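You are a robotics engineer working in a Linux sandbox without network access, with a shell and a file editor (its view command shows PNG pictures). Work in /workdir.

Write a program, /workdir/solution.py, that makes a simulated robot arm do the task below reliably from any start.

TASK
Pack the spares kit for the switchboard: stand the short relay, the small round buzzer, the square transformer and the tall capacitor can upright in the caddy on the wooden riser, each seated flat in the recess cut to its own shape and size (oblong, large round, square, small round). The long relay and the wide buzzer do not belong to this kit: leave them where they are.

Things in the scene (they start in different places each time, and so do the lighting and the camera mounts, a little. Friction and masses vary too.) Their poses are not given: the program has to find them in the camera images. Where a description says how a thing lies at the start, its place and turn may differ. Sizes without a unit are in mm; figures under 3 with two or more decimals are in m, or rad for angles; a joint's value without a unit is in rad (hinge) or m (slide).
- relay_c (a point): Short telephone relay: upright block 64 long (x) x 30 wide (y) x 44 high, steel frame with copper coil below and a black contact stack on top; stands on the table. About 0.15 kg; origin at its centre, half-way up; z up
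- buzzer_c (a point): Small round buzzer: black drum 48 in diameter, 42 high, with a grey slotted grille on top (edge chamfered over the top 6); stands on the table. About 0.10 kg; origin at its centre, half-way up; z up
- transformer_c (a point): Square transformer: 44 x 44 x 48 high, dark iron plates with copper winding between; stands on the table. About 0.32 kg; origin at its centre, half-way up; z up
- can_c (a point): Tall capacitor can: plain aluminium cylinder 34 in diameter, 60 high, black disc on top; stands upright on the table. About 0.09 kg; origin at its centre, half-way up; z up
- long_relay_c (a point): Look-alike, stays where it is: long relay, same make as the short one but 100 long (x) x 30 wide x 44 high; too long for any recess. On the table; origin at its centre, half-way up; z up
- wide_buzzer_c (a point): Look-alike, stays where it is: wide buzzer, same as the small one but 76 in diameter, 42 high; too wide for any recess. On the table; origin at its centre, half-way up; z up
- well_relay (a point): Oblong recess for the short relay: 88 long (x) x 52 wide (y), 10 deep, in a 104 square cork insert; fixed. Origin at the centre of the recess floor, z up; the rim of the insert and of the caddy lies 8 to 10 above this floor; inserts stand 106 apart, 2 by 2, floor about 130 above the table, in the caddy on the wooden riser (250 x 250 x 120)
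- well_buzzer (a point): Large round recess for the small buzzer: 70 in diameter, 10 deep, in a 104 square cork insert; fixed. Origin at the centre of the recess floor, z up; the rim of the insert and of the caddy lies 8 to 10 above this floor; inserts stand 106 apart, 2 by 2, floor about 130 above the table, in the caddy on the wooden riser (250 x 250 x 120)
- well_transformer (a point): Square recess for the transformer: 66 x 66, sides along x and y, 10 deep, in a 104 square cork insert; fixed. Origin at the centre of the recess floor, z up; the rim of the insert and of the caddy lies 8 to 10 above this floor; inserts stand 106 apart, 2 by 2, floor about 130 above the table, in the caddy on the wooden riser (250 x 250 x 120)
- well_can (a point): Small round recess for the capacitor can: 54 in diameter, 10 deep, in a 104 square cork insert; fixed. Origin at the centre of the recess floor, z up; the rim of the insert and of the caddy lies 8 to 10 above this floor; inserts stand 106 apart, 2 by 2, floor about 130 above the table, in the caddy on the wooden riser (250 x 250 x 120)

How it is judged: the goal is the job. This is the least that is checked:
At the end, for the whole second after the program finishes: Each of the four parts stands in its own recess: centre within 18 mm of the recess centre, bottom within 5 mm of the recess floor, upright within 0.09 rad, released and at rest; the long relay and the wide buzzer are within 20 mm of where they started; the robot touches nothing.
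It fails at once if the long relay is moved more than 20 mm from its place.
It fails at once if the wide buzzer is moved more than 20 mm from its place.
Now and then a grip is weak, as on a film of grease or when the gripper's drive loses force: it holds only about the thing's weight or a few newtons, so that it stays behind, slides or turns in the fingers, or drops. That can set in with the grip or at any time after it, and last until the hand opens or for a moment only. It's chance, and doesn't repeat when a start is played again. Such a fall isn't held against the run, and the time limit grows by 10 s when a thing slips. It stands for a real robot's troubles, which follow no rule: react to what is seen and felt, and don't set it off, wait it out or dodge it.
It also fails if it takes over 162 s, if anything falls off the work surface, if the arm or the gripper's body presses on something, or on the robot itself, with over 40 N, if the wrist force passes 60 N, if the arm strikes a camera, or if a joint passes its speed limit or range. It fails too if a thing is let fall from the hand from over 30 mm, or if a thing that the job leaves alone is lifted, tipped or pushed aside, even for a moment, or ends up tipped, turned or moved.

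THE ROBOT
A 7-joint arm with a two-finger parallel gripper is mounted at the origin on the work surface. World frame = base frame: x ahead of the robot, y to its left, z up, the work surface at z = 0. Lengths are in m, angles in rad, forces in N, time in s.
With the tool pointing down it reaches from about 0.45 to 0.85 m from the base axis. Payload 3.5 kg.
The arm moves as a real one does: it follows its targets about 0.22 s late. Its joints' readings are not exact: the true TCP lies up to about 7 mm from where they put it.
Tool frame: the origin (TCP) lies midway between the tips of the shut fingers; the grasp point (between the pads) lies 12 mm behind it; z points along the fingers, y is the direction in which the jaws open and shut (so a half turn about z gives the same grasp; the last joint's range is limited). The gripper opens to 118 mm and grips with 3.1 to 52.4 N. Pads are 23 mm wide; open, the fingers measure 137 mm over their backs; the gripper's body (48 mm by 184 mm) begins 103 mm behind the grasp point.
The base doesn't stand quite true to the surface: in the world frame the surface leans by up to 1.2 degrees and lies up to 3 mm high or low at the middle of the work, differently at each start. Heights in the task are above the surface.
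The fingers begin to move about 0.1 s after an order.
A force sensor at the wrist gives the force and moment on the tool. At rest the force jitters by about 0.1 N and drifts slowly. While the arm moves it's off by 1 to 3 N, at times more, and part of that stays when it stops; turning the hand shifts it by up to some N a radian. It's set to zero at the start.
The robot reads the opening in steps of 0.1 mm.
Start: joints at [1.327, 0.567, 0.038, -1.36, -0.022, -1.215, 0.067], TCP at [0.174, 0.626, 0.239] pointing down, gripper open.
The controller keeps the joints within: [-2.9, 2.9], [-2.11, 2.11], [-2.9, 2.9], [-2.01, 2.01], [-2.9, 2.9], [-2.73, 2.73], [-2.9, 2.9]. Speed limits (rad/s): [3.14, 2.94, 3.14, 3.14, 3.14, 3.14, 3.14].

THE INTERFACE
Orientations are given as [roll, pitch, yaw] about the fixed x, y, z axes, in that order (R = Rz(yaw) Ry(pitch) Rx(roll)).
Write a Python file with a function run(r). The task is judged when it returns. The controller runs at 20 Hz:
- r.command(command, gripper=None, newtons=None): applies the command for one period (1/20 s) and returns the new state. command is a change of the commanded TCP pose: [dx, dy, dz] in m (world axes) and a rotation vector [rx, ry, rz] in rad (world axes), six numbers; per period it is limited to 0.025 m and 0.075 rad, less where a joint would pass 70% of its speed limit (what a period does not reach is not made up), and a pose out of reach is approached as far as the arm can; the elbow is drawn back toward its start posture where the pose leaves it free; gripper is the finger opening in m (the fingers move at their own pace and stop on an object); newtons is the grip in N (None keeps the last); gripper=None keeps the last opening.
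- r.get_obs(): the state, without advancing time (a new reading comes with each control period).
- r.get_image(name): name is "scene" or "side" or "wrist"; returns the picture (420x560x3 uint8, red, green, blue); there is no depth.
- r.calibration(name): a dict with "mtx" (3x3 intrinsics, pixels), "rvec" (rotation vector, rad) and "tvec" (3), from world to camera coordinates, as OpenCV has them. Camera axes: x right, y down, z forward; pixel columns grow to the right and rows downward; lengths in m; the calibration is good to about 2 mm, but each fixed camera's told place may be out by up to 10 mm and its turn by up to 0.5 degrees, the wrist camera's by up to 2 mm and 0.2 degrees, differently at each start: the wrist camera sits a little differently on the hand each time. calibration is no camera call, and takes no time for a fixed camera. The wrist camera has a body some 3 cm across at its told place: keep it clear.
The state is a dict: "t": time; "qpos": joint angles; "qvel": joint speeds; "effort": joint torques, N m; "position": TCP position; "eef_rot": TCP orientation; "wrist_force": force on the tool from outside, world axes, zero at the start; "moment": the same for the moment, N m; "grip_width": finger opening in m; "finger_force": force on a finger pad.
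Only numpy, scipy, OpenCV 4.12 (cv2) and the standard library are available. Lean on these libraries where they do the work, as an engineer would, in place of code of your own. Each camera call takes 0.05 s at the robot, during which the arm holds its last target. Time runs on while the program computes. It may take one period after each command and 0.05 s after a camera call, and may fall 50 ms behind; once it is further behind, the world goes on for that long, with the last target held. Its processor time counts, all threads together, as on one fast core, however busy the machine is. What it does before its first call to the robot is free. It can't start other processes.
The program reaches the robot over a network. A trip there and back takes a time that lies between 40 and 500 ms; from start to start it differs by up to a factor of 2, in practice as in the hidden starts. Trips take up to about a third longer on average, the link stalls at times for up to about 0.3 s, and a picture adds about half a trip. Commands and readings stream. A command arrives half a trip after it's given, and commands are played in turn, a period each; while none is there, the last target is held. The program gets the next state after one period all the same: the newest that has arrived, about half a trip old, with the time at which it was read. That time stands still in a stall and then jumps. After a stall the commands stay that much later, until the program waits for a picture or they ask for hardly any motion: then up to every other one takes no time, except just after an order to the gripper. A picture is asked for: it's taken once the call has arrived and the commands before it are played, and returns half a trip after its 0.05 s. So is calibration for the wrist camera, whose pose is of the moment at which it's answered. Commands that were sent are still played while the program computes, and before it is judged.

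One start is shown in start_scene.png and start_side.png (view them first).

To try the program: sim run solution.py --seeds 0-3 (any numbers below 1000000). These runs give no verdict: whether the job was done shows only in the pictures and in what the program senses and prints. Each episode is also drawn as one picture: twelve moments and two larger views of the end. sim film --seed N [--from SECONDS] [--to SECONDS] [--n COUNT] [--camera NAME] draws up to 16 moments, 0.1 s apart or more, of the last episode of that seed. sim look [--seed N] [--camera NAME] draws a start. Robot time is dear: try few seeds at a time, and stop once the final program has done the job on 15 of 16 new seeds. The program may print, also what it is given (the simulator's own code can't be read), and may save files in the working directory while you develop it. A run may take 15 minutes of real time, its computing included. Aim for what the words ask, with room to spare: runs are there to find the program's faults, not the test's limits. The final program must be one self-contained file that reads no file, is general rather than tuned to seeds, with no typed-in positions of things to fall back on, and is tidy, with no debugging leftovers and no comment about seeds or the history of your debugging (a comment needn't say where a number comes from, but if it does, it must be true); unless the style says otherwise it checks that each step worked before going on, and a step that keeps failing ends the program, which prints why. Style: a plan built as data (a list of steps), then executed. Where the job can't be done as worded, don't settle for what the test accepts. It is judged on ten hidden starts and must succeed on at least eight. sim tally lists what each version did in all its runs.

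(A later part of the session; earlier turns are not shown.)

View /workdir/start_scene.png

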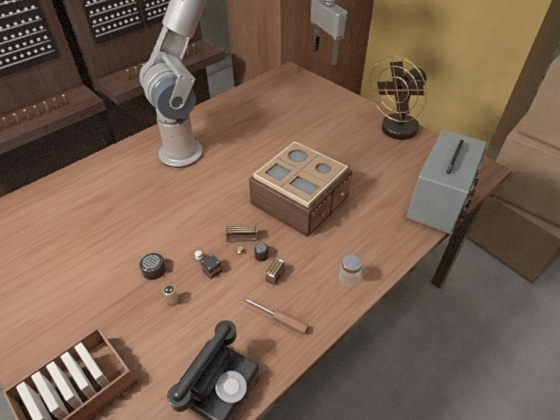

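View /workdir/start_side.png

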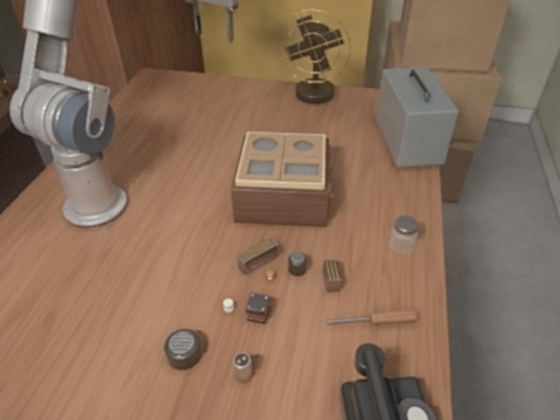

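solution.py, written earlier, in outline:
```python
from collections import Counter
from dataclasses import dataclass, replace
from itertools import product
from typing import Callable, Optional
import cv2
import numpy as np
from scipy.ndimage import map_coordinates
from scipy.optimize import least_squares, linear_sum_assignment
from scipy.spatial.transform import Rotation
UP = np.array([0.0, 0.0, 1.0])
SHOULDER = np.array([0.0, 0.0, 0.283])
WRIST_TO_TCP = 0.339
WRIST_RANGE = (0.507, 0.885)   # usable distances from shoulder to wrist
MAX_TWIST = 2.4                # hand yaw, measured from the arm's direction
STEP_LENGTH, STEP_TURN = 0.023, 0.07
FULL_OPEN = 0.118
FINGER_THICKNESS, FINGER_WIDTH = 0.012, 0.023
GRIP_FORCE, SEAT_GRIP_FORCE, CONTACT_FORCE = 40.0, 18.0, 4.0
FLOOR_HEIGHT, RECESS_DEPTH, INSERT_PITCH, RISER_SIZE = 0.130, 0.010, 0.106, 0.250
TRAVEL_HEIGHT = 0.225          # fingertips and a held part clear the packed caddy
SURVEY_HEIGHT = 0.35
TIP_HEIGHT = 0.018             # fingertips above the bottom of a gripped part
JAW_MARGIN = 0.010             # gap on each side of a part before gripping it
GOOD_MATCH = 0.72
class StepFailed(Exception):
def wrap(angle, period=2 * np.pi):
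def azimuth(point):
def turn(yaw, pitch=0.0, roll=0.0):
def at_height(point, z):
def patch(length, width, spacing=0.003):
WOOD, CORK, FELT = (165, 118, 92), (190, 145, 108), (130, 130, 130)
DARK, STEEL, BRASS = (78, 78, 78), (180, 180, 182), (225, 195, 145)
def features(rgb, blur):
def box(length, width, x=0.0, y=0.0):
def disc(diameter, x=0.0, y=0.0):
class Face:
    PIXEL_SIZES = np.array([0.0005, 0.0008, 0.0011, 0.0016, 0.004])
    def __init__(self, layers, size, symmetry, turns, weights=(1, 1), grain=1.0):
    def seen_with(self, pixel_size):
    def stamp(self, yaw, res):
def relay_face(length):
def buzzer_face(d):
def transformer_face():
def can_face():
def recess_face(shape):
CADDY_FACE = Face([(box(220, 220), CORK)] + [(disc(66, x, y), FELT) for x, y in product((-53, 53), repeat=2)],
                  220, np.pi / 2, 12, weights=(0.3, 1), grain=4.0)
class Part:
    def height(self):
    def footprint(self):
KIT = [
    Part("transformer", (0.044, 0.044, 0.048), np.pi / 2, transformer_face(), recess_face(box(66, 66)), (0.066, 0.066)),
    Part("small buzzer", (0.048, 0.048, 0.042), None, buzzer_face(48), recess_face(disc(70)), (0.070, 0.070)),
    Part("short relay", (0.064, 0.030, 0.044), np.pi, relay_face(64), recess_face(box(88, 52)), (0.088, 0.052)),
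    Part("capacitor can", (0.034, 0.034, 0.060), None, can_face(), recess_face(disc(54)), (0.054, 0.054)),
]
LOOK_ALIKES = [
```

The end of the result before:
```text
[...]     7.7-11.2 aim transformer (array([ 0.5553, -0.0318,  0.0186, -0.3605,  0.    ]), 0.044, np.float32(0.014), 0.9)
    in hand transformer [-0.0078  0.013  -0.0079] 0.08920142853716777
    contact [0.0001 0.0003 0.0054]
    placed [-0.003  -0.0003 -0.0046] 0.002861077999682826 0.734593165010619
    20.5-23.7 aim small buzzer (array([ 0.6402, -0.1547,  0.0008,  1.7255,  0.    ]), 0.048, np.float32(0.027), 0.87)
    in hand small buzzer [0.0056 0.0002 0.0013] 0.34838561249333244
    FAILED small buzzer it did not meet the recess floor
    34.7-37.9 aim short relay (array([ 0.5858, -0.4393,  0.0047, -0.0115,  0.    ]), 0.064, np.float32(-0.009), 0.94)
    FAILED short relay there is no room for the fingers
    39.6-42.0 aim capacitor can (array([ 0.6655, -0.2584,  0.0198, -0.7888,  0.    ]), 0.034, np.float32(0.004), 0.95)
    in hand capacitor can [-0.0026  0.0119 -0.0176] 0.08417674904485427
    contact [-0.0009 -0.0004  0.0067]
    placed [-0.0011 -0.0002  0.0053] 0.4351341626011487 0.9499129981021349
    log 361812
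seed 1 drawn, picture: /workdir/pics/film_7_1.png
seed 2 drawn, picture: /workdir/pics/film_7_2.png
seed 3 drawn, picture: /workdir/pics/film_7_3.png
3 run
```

```bash
cd /workdir; cat > u.py <<'E'
import pickle,sys,cv2,numpy as np
from solution import *
np.set_printoptions(precision=4,suppress=True,linewidth=170)
def load(k): return pickle.load(open(f'd/r_{k}.pkl','rb'))
def sheet(V,cols=4,f=.8):
    I=[]
    for t,e,a,o in V:
        im=a[0][...,::-1].copy();cv2.putText(im,'%.1f %s'%(t,e),(5,20),0,.7,(0,255,0),2);I.append(cv2.resize(im,None,fx=f,fy=f,interpolation=cv2.INTER_AREA))
    I+=[I[0]*0]*(-len(I)%cols)
    cv2.imwrite('m.png',np.vstack([np.hstack(I[i:i+cols]) for i in range(0,len(I),cols)]))
def trace(L,a,b,s=1):
    for o,c,g,n,e in L[::s]:
        if a<=o['t']<=b: print('%.2f'%o['t'],e[:12],o['position'],'w %.4f f %.1f'%(o['grip_width'],o['finger_force']),o['wrist_force'].round(1),round(c[2],4),g,n)
E
python3 -c "
from u import *
for k in (361812,382113):
  V,L=load(k)
  for p in KIT:
    print(p.name);S=[]
    for t,e,a,o in V:
        if e.startswith('survey') or e=='aim '+p.name:
            v=View(*a);s=v.find(p.face,at_height(o['position'],p.height),.25)
            if s.score>.75: print('  ',e[:6],v.eye,s.centre,round(s.score,2),abs(o['qvel']).max().round(3))
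V,L=load(361812);sheet(V[2:])
V,L=load(367469);trace(L,20.3,22.5);trace(L,47,52)
"
```

View /workdir/m.png

View /workdir/pics/film_7_2.png

```text
transformer
   survey [0.5989 0.0074 0.5346] [ 0.5536 -0.0199  0.0431] 0.86 0.12
   survey [ 0.5752 -0.1701  0.5372] [ 0.5549 -0.0203  0.0507] 0.87 0.159
   aim tr [ 0.6105 -0.0904  0.4122] [ 0.5546 -0.017   0.046 ] 0.9 0.103
   aim tr [0.6489 0.0016 0.4097] [ 0.5538 -0.0181  0.0432] 0.85 0.088
small buzzer
   survey [0.5989 0.0074 0.5346] [ 0.6327 -0.0954  0.035 ] 0.85 0.12
   survey [ 0.5752 -0.1701  0.5372] [ 0.6303 -0.0965  0.0594] 0.88 0.159
   aim sm [ 0.5768 -0.0162  0.4126] [ 0.6314 -0.0995  0.0324] 0.87 0.264
   aim sm [ 0.6754 -0.0126  0.4111] [ 0.6338 -0.0943  0.0337] 0.85 0.161
short relay
   survey [0.5989 0.0074 0.5346] [ 0.5299 -0.2544  0.0328] 0.93 0.12
   survey [ 0.5752 -0.1701  0.5372] [ 0.5304 -0.2501  0.0328] 0.95 0.159
   aim sh [ 0.6283 -0.2309  0.412 ] [ 0.5319 -0.2492  0.0346] 0.93 0.103
   aim sh [ 0.584  -0.3213  0.4102] [ 0.5305 -0.2502  0.0375] 0.94 0.084
   aim sh [ 0.5831 -0.3222  0.4839] [ 0.5308 -0.2502  0.0379] 0.93 0.096
capacitor can
   survey [0.5989 0.0074 0.5346] [ 0.6412 -0.1708  0.0606] 0.92 0.12
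   survey [ 0.5752 -0.1701  0.5372] [ 0.641  -0.1705  0.0615] 0.93 0.159
   aim ca [ 0.6723 -0.2565  0.4128] [ 0.6434 -0.1692  0.0572] 0.94 0.156
   aim ca [ 0.7379 -0.1775  0.4107] [ 0.6428 -0.1698  0.061 ] 0.95 0.082
transformer
   survey [0.5986 0.0081 0.535 ] [ 0.6925 -0.015   0.037 ] 0.82 0.139
   survey [ 0.5756 -0.1697  0.537 ] [ 0.6962 -0.0103  0.0327] 0.86 0.125
   aim tr [ 0.6073 -0.0442  0.4099] [ 0.6975 -0.014   0.0404] 0.83 0.278
   aim tr [ 0.6822 -0.1102  0.4113] [ 0.6963 -0.0156  0.0364] 0.87 0.133
small buzzer
   survey [ 0.5756 -0.1697  0.537 ] [ 0.5651 -0.253   0.0464] 0.87 0.125
   survey [ 0.4988 -0.3317  0.5344] [ 0.565  -0.2568  0.0509] 0.88 0.128
   aim sm [ 0.5557 -0.1557  0.4117] [ 0.5631 -0.2592  0.0401] 0.86 0.178
   aim sm [ 0.6421 -0.2072  0.4113] [ 0.563  -0.2595  0.0355] 0.84 0.121
short relay
   survey [0.5986 0.0081 0.535 ] [ 0.4878 -0.1067  0.038 ] 0.92 0.139
   survey [ 0.5756 -0.1697  0.537 ] [ 0.4901 -0.104   0.0382] 0.93 0.125
   survey [ 0.4988 -0.3317  0.5344] [ 0.4923 -0.1039  0.0395] 0.93 0.128
   aim sh [ 0.5803 -0.0669  0.411 ] [ 0.4878 -0.1089  0.0419] 0.91 0.077
   aim sh [ 0.5587 -0.1649  0.4108] [ 0.4883 -0.1085  0.0402] 0.92 0.087
capacitor can
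   survey [ 0.4988 -0.3317  0.5344] [ 0.5116 -0.4166  0.0663] 0.91 0.128
   aim ca [ 0.6005 -0.4561  0.4108] [ 0.5127 -0.4203  0.0625] 0.93 0.106
   aim ca [ 0.5143 -0.5067  0.41  ] [ 0.511  -0.4205  0.063 ] 0.95 0.072
   aim ca [ 0.5131 -0.5073  0.4839] [ 0.5116 -0.4206  0.0646] 0.94 0.095
20.32 seat transfo [0.5613 0.2411 0.1594] w 0.0439 f 17.9 [-0.2 -0.1 -3.1] -0.0007 None None
20.37 seat transfo [0.5613 0.2411 0.1593] w 0.0439 f 17.9 [-0.4 -0.1 -3.3] -0.0007 None None
20.42 seat transfo [0.5613 0.2411 0.1592] w 0.0439 f 17.9 [-0.4 -0.2 -3.2] -0.0007 None None
20.47 seat transfo [0.5613 0.241  0.1591] w 0.0439 f 17.9 [-0.3  0.1 -3.2] -0.0007 None None
20.52 seat transfo [0.5613 0.2411 0.159 ] w 0.0439 f 17.9 [-0.4 -0.2 -3.4] -0.0007 None None
20.57 seat transfo [0.5613 0.2411 0.1587] w 0.0439 f 17.9 [-0.2 -0.2 -3.6] -0.0007 None None
20.62 seat transfo [0.5614 0.2411 0.1585] w 0.0439 f 17.9 [-0.1  0.1 -3.3] -0.0007 None None
20.67 seat transfo [0.5614 0.2411 0.1582] w 0.0439 f 17.9 [ 0.1  0.1 -2.9] -0.0007 None None
20.72 seat transfo [0.5614 0.2411 0.1576] w 0.0439 f 17.9 [ 0.1  0.2 -3.2] -0.0003 None None
20.77 seat transfo [0.5614 0.2411 0.1568] w 0.0439 f 17.9 [ 0.1  0.2 -3. ] -0.0006 None None
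20.82 seat transfo [0.5613 0.2411 0.1559] w 0.0439 f 17.9 [-0.6  0.2 -3. ] -0.0007 None None
20.87 seat transfo [0.5613 0.2411 0.1551] w 0.0439 f 17.9 [-0.4 -0.8 -3.2] -0.0007 None None
20.92 seat transfo [0.5613 0.2411 0.1545] w 0.0439 f 17.9 [-0.1 -0.2 -3. ] -0.0007 None None
20.97 seat transfo [0.5613 0.2411 0.1539] w 0.0439 f 17.9 [ 0.2 -0.4 -2.9] -0.0007 None None
21.02 seat transfo [0.5613 0.2411 0.1533] w 0.0439 f 17.9 [ 0.2  0.4 -2.9] -0.0007 None None
21.07 seat transfo [0.5613 0.241  0.1527] w 0.0439 f 17.9 [-0.1  0.3 -3. ] -0.0007 None None
21.12 seat transfo [0.5613 0.241  0.152 ] w 0.0439 f 17.9 [-0.3  0.1 -2.9] -0.0007 None None
21.17 seat transfo [0.5613 0.241  0.1513] w 0.0439 f 17.9 [-0.2  0.  -2.9] -0.0007 None None
21.22 seat transfo [0.5613 0.241  0.1506] w 0.0439 f 17.9 [-0.8  0.6 -3.1] -0.0007 None None
21.27 seat transfo [0.5613 0.241  0.1499] w 0.0439 f 17.9 [-0.5  0.3 -3.3] -0.0007 None None
21.32 seat transfo [0.5613 0.2411 0.1492] w 0.0439 f 17.9 [-0.4  0.5 -2.9] -0.0007 None None
21.37 seat transfo [0.5613 0.241  0.1485] w 0.0439 f 17.9 [-0.4  0.2 -3.1] -0.0007 None None
21.42 seat transfo [0.5613 0.241  0.1479] w 0.0439 f 17.9 [-0.   0.1 -3.2] -0.0007 None None
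21.47 seat transfo [0.5613 0.2411 0.1472] w 0.0439 f 17.9 [-0.4 -0.2 -3.2] -0.0007 None None
21.52 seat transfo [0.5613 0.2411 0.1465] w 0.0439 f 17.9 [ 0.1 -0.1 -3.3] -0.0007 None None
21.57 seat transfo [0.5613 0.2411 0.1458] w 0.0439 f 17.9 [-0.3 -0.4 -3.3] -0.0007 None None
21.62 seat transfo [0.5613 0.241  0.1451] w 0.0439 f 17.9 [-0.5  0.1 -3.4] -0.0007 None None
21.67 seat transfo [0.5613 0.241  0.1444] w 0.0439 f 17.9 [-0.6 -0.1 -2.6] -0.0007 None None
21.72 seat transfo [0.5613 0.2411 0.1437] w 0.0439 f 17.9 [-0.6 -0.5 -2.4] -0.0007 None None
21.77 seat transfo [0.5614 0.241  0.1434] w 0.0439 f 17.9 [-2.9 -0.1 12. ] -0.0007 None None
21.82 release tran [0.5614 0.241  0.1434] w 0.0439 f 17.9 [-3.5 -0.1 12.8] 0.0042 None None
21.87 release tran [0.5614 0.241  0.1434] w 0.0439 f 17.9 [-4.1 -0.5 13.6] 0.0 0.064 None
21.92 release tran [0.5614 0.2411 0.1434] w 0.0439 f 17.9 [-6.2 -0.6 24.6] 0.0 None None
21.97 release tran [0.5615 0.2411 0.1434] w 0.0439 f 17.9 [-7.4 -0.9 25.5] 0.0 None None
22.02 release tran [0.5616 0.2411 0.1431] w 0.0449 f 0.0 [-1.6 -1.5  0.9] 0.0 None None
22.07 release tran [0.562  0.2414 0.1426] w 0.0518 f 0.0 [ 0.4 -0.5  0.3] 0.0 None None
22.12 release tran [0.5619 0.2414 0.1426] w 0.0595 f 0.0 [ 0.1 -0.3  0.4] 0.0 None None
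22.17 release tran [0.5619 0.2414 0.1426] w 0.0624 f 0.0 [-0.3 -0.3  0.4] 0.0007 None None
22.22 release tran [0.562  0.2414 0.1426] w 0.0634 f 0.0 [0.  0.  0.3] 0.0032 None None
22.27 release tran [0.5621 0.2412 0.1425] w 0.0638 f 0.0 [-0.1 -0.3  0.1] 0.0075 None None
22.32 release tran [0.5621 0.2412 0.1425] w 0.0639 f 0.0 [-0.1 -0.1  0.1] 0.0118 None None
22.37 release tran [0.5621 0.2413 0.1425] w 0.0640 f 0.0 [-0.  -0.2  0.2] 0.0135 None None
22.42 release tran [0.5616 0.241  0.1425] w 0.0640 f 0.0 [ 0.3 -0.3  0.5] 0.0118 None None
22.47 release tran [0.5592 0.2399 0.1432] w 0.0640 f 0.0 [-0.1 -0.5 -1.4] 0.0075 None None
47.03 pick capacit [ 0.4082 -0.2413  0.2232] w 0.0540 f 0.0 [1.3 1.  0.6] -0.0085 None None
47.08 pick capacit [ 0.4094 -0.2388  0.2232] w 0.0540 f 0.0 [0.1 0.1 0.1] -0.0142 None None
47.13 pick capacit [ 0.4103 -0.2372  0.2229] w 0.0540 f 0.0 [-0.4  0.3 -1.1] -0.0191 None None
47.18 pick capacit [ 0.411  -0.2357  0.2222] w 0.0540 f 0.0 [-0.   0.1 -0.6] -0.0219 None None
47.23 pick capacit [ 0.4121 -0.2349  0.2204] w 0.0540 f 0.0 [-1.1  1.   0.3] -0.0227 None None
47.28 pick capacit [ 0.4151 -0.2359  0.2152] w 0.0540 f 0.0 [ 0.8 -0.3  1.2] -0.0219 None None
47.33 pick capacit [ 0.4163 -0.2364  0.2051] w 0.0540 f 0.0 [-0.4 -0.8  0.4] -0.0191 None None
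47.38 pick capacit [ 0.4166 -0.2364  0.191 ] w 0.0540 f 0.0 [-1.3 -0.6 -0.5] -0.0142 None None
47.43 pick capacit [ 0.4168 -0.2361  0.1737] w 0.0540 f 0.0 [-1.1 -1.9  0.7] -0.0085 None None
47.48 pick capacit [ 0.4172 -0.2355  0.1545] w 0.0540 f 0.0 [-0.8 -1.1  1.7] -0.0037 None None
47.53 pick capacit [ 0.4174 -0.2349  0.1349] w 0.0540 f 0.0 [-1.1 -0.2  0.9] -0.0008 None None
47.58 pick capacit [ 0.417  -0.2344  0.1165] w 0.0540 f 0.0 [-2.3 -0.5  0.5] -0.0002 None None
47.63 pick capacit [ 0.4163 -0.2339  0.1007] w 0.0540 f 0.0 [-1.3 -0.7 -1.2] -0.0007 None None
47.68 pick capacit [ 0.4155 -0.2336  0.0887] w 0.0540 f 0.0 [-0.4  0.7 -0.9] -0.0017 None None
47.73 pick capacit [ 0.415  -0.2335  0.0803] w 0.0540 f 0.0 [-0.7 -0.7 -0.9] -0.0028 None None
47.78 pick capacit [ 0.4148 -0.2334  0.075 ] w 0.0540 f 0.0 [-1.   0.4 -0.7] -0.0038 None None
47.83 pick capacit [ 0.4152 -0.2331  0.0717] w 0.0540 f 0.0 [-0.3 -0.8  0.1] -0.0043 None None
47.88 pick capacit [ 0.4158 -0.2328  0.0695] w 0.0540 f 0.0 [-0.6  0.2  0.7] -0.0045 None None
47.93 pick capacit [ 0.4162 -0.2325  0.0673] w 0.0540 f 0.0 [-0.4  0.9  0.1] -0.0045 None None
47.98 pick capacit [ 0.4166 -0.2322  0.0646] w 0.0540 f 0.0 [-0.2 -0.4 -0.3] -0.0045 None None
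48.03 pick capacit [ 0.4167 -0.232   0.0613] w 0.0540 f 0.0 [ 0.1 -0.9  0.3] -0.0045 None None
48.08 pick capacit [ 0.4165 -0.2318  0.0573] w 0.0540 f 0.0 [ 0.8 -0.9 -0.3] -0.0045 None None
48.13 pick capacit [ 0.4164 -0.2316  0.0529] w 0.0540 f 0.0 [ 0.1 -1.5  0.4] -0.0045 None None
48.18 pick capacit [ 0.4162 -0.2315  0.0484] w 0.0540 f 0.0 [-0.1 -0.3  0.2] -0.0043 None None
48.23 pick capacit [ 0.416  -0.2313  0.0437] w 0.0540 f 0.0 [-1.1 -0.7 -0.2] -0.0038 None None
48.28 pick capacit [ 0.4159 -0.2312  0.0391] w 0.0540 f 0.0 [-0.6 -0.7  0.4] -0.0028 None None
48.33 pick capacit [ 0.4159 -0.2312  0.0346] w 0.0540 f 0.0 [-0.6 -0.1  0.6] -0.0017 None None
48.38 pick capacit [ 0.4158 -0.2311  0.0301] w 0.0540 f 0.0 [0.1 0.4 0.5] -0.0007 None None
48.43 pick capacit [ 0.4158 -0.231   0.0259] w 0.0540 f 0.0 [-0.1  0.3 -0.1] -0.0002 None None
48.48 pick capacit [ 0.4157 -0.2309  0.022 ] w 0.0540 f 0.0 [ 0.1  0.3 -0.1] 0.0 None None
48.53 pick capacit [ 0.4156 -0.2308  0.0188] w 0.0540 f 0.0 [-0.3  0.  -0.4] 0.0 None None
48.58 pick capacit [ 0.4155 -0.2308  0.0164] w 0.0540 f 0.0 [ 0.4 -0.2 -0.5] 0.0 None None
48.63 pick capacit [ 0.4155 -0.2308  0.0148] w 0.0540 f 0.0 [-0.5  0.7 -0.7] 0.0 0.0 40.0
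48.68 pick capacit [ 0.4156 -0.2309  0.0139] w 0.0540 f 0.0 [-0.4  0.6 -0.6] 0.0 None None
48.73 pick capacit [ 0.4157 -0.2309  0.0135] w 0.0540 f 0.0 [-0.4  0.1 -0.2] 0.0 None None
48.78 pick capacit [ 0.4159 -0.2309  0.0133] w 0.0531 f 0.0 [-0.5  0.2 -0.3] 0.0 None None
48.83 pick capacit [ 0.416  -0.231   0.0131] w 0.0461 f 0.0 [-0.3 -0.  -0.1] 0.0 None None
48.88 pick capacit [ 0.4161 -0.231   0.013 ] w 0.0362 f 0.0 [ 0.2  0.  -0.3] 0.0 None None
48.93 pick capacit [ 0.416 -0.231  0.013] w 0.0334 f 40.0 [-0.9 -0.2  3. ] 0.0 None None
48.98 carry capaci [ 0.4161 -0.231   0.013 ] w 0.0334 f 40.0 [-0.9 -0.   3.9] 0.0008 None None
49.03 carry capaci [ 0.4161 -0.2309  0.013 ] w 0.0334 f 40.0 [-0.9 -0.1  5.1] 0.0034 None None
49.08 carry capaci [ 0.416 -0.231  0.013] w 0.0334 f 40.0 [-0.8 -0.1  6.5] 0.008 None None
49.13 carry capaci [ 0.416  -0.2309  0.013 ] w 0.0334 f 40.0 [-0.7 -0.   6.6] 0.0133 None None
49.18 carry capaci [ 0.416 -0.231  0.013] w 0.0334 f 40.0 [-0.8 -0.   6.6] 0.0179 None None
49.23 carry capaci [ 0.416 -0.231  0.013] w 0.0334 f 40.0 [-0.7 -0.2  5.4] 0.0205 None None
49.28 carry capaci [ 0.4155 -0.2304  0.0141] w 0.0333 f 40.0 [ 0.6 -0.2 -2.2] 0.0213 None None
49.33 carry capaci [ 0.4131 -0.2281  0.0187] w 0.0338 f 9.0 [ 0.7 -0.  -2.6] 0.0213 None None
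49.38 carry capaci [ 0.4115 -0.2259  0.0275] w 0.0338 f 6.7 [-0.6  1.5 -2.8] 0.0213 None None
49.43 carry capaci [ 0.4115 -0.2257  0.0405] w 0.0338 f 6.5 [ 1.7 -0.1 -2.2] 0.0213 None None
49.48 carry capaci [ 0.4123 -0.2264  0.0569] w 0.0280 f 0.0 [-0.3 -1.2 -3.4] 0.0205 None None
49.53 carry capaci [ 0.4133 -0.2271  0.0754] w 0.0100 f 0.0 [ 2.6 -1.6 -0.2] 0.0 0.08 None
49.58 carry capaci [ 0.4142 -0.2276  0.0951] w 0.0035 f 0.0 [3.1 0.1 0.5] 0.0 None None
49.63 carry capaci [ 0.4149 -0.2279  0.1153] w 0.0012 f 0.0 [0.6 0.2 0.7] 0.0 None None
49.68 carry capaci [ 0.4158 -0.2283  0.1349] w 0.0015 f 0.0 [0.9 2.4 0.9] 0.0 None None
49.73 carry capaci [ 0.4166 -0.2288  0.1507] w 0.0085 f 0.0 [1.6 1.1 2.2] 0.0 None None
49.78 carry capaci [ 0.4166 -0.2289  0.1615] w 0.0184 f 0.0 [-0.8  0.3  1.7] 0.0 None None
49.83 carry capaci [ 0.4161 -0.2286  0.168 ] w 0.0295 f 0.0 [0.2 0.2 1.1] 0.0 None None
49.88 carry capaci [ 0.4154 -0.2286  0.172 ] w 0.0409 f 0.0 [-0.3 -0.2  0.7] 0.0 None None
49.93 carry capaci [ 0.4149 -0.2291  0.1745] w 0.0524 f 0.0 [ 0.3 -0.2 -0.3] 0.0 None None
49.98 carry capaci [ 0.4148 -0.2295  0.1762] w 0.0640 f 0.0 [ 0.2 -0.6  0.4] 0.0 None None
50.03 carry capaci [ 0.4148 -0.2298  0.1774] w 0.0739 f 0.0 [-0.3 -1.1 -0.5] 0.0 None None
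50.08 carry capaci [ 0.4149 -0.23    0.1784] w 0.0779 f 0.0 [-0.3 -0.5 -0.4] 0.0007 None None
50.13 carry capaci [ 0.4151 -0.2301  0.1793] w 0.0793 f 0.0 [ 0.1  0.1 -0.4] 0.0032 None None
50.18 carry capaci [ 0.4153 -0.2302  0.18  ] w 0.0797 f 0.0 [-0.  -0.5 -0.2] 0.0074 None None
50.23 carry capaci [ 0.4153 -0.2304  0.1806] w 0.0799 f 0.0 [ 0.  -0.4  0.1] 0.0123 None None
50.28 carry capaci [ 0.4153 -0.2305  0.1814] w 0.0800 f 0.0 [-0.1 -0.1 -0. ] 0.0165 None None
50.33 carry capaci [ 0.4151 -0.2306  0.1829] w 0.0800 f 0.0 [-0.1 -0.6 -0.1] 0.019 None None
50.38 carry capaci [ 0.4149 -0.2306  0.1861] w 0.0800 f 0.0 [-0.4 -0.3 -0.4] 0.019 None None
50.43 carry capaci [ 0.4147 -0.2307  0.1922] w 0.0800 f 0.0 [ 0.  -0.7 -1.1] 0.0165 None None
50.48 carry capaci [ 0.4147 -0.2309  0.2014] w 0.0800 f 0.0 [-0.6  1.5 -2.6] 0.0123 None None
50.53 carry capaci [ 0.4149 -0.2311  0.2139] w 0.0800 f 0.0 [-1.1  0.  -0.7] 0.0074 None None
50.58 carry capaci [ 0.4152 -0.2316  0.2287] w 0.0800 f 0.0 [1.5 0.5 1.1] 0.0032 None None
50.63 carry capaci [ 0.4155 -0.232   0.2446] w 0.0800 f 0.0 [-0.5 -2.2 -0.1] 0.0007 None None
50.68 carry capaci [ 0.4157 -0.2325  0.2599] w 0.0800 f 0.0 [ 0.1 -1.3  0.5] 0.0 None None
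50.73 carry capaci [ 0.4158 -0.2327  0.273 ] w 0.0800 f 0.0 [-0.3 -0.8 -0.5] 0.0 None None
50.78 carry capaci [ 0.416  -0.2323  0.2831] w 0.0800 f 0.0 [0.3 1.  0.5] 0.0 None None
50.83 carry capaci [ 0.4161 -0.2317  0.2901] w 0.0800 f 0.0 [-0.7  0.8  0.5] 0.0 None None
50.88 carry capaci [ 0.4162 -0.2309  0.2944] w 0.0800 f 0.0 [-0.3 -0.1  0.1] 0.0 None None
50.93 carry capaci [ 0.4162 -0.2304  0.2968] w 0.0800 f 0.0 [ 0.2 -0.7  0.2] 0.0 None None
50.98 carry capaci [ 0.4161 -0.23    0.298 ] w 0.0800 f 0.0 [ 0.1  0.2 -0. ] 0.0 None None
```

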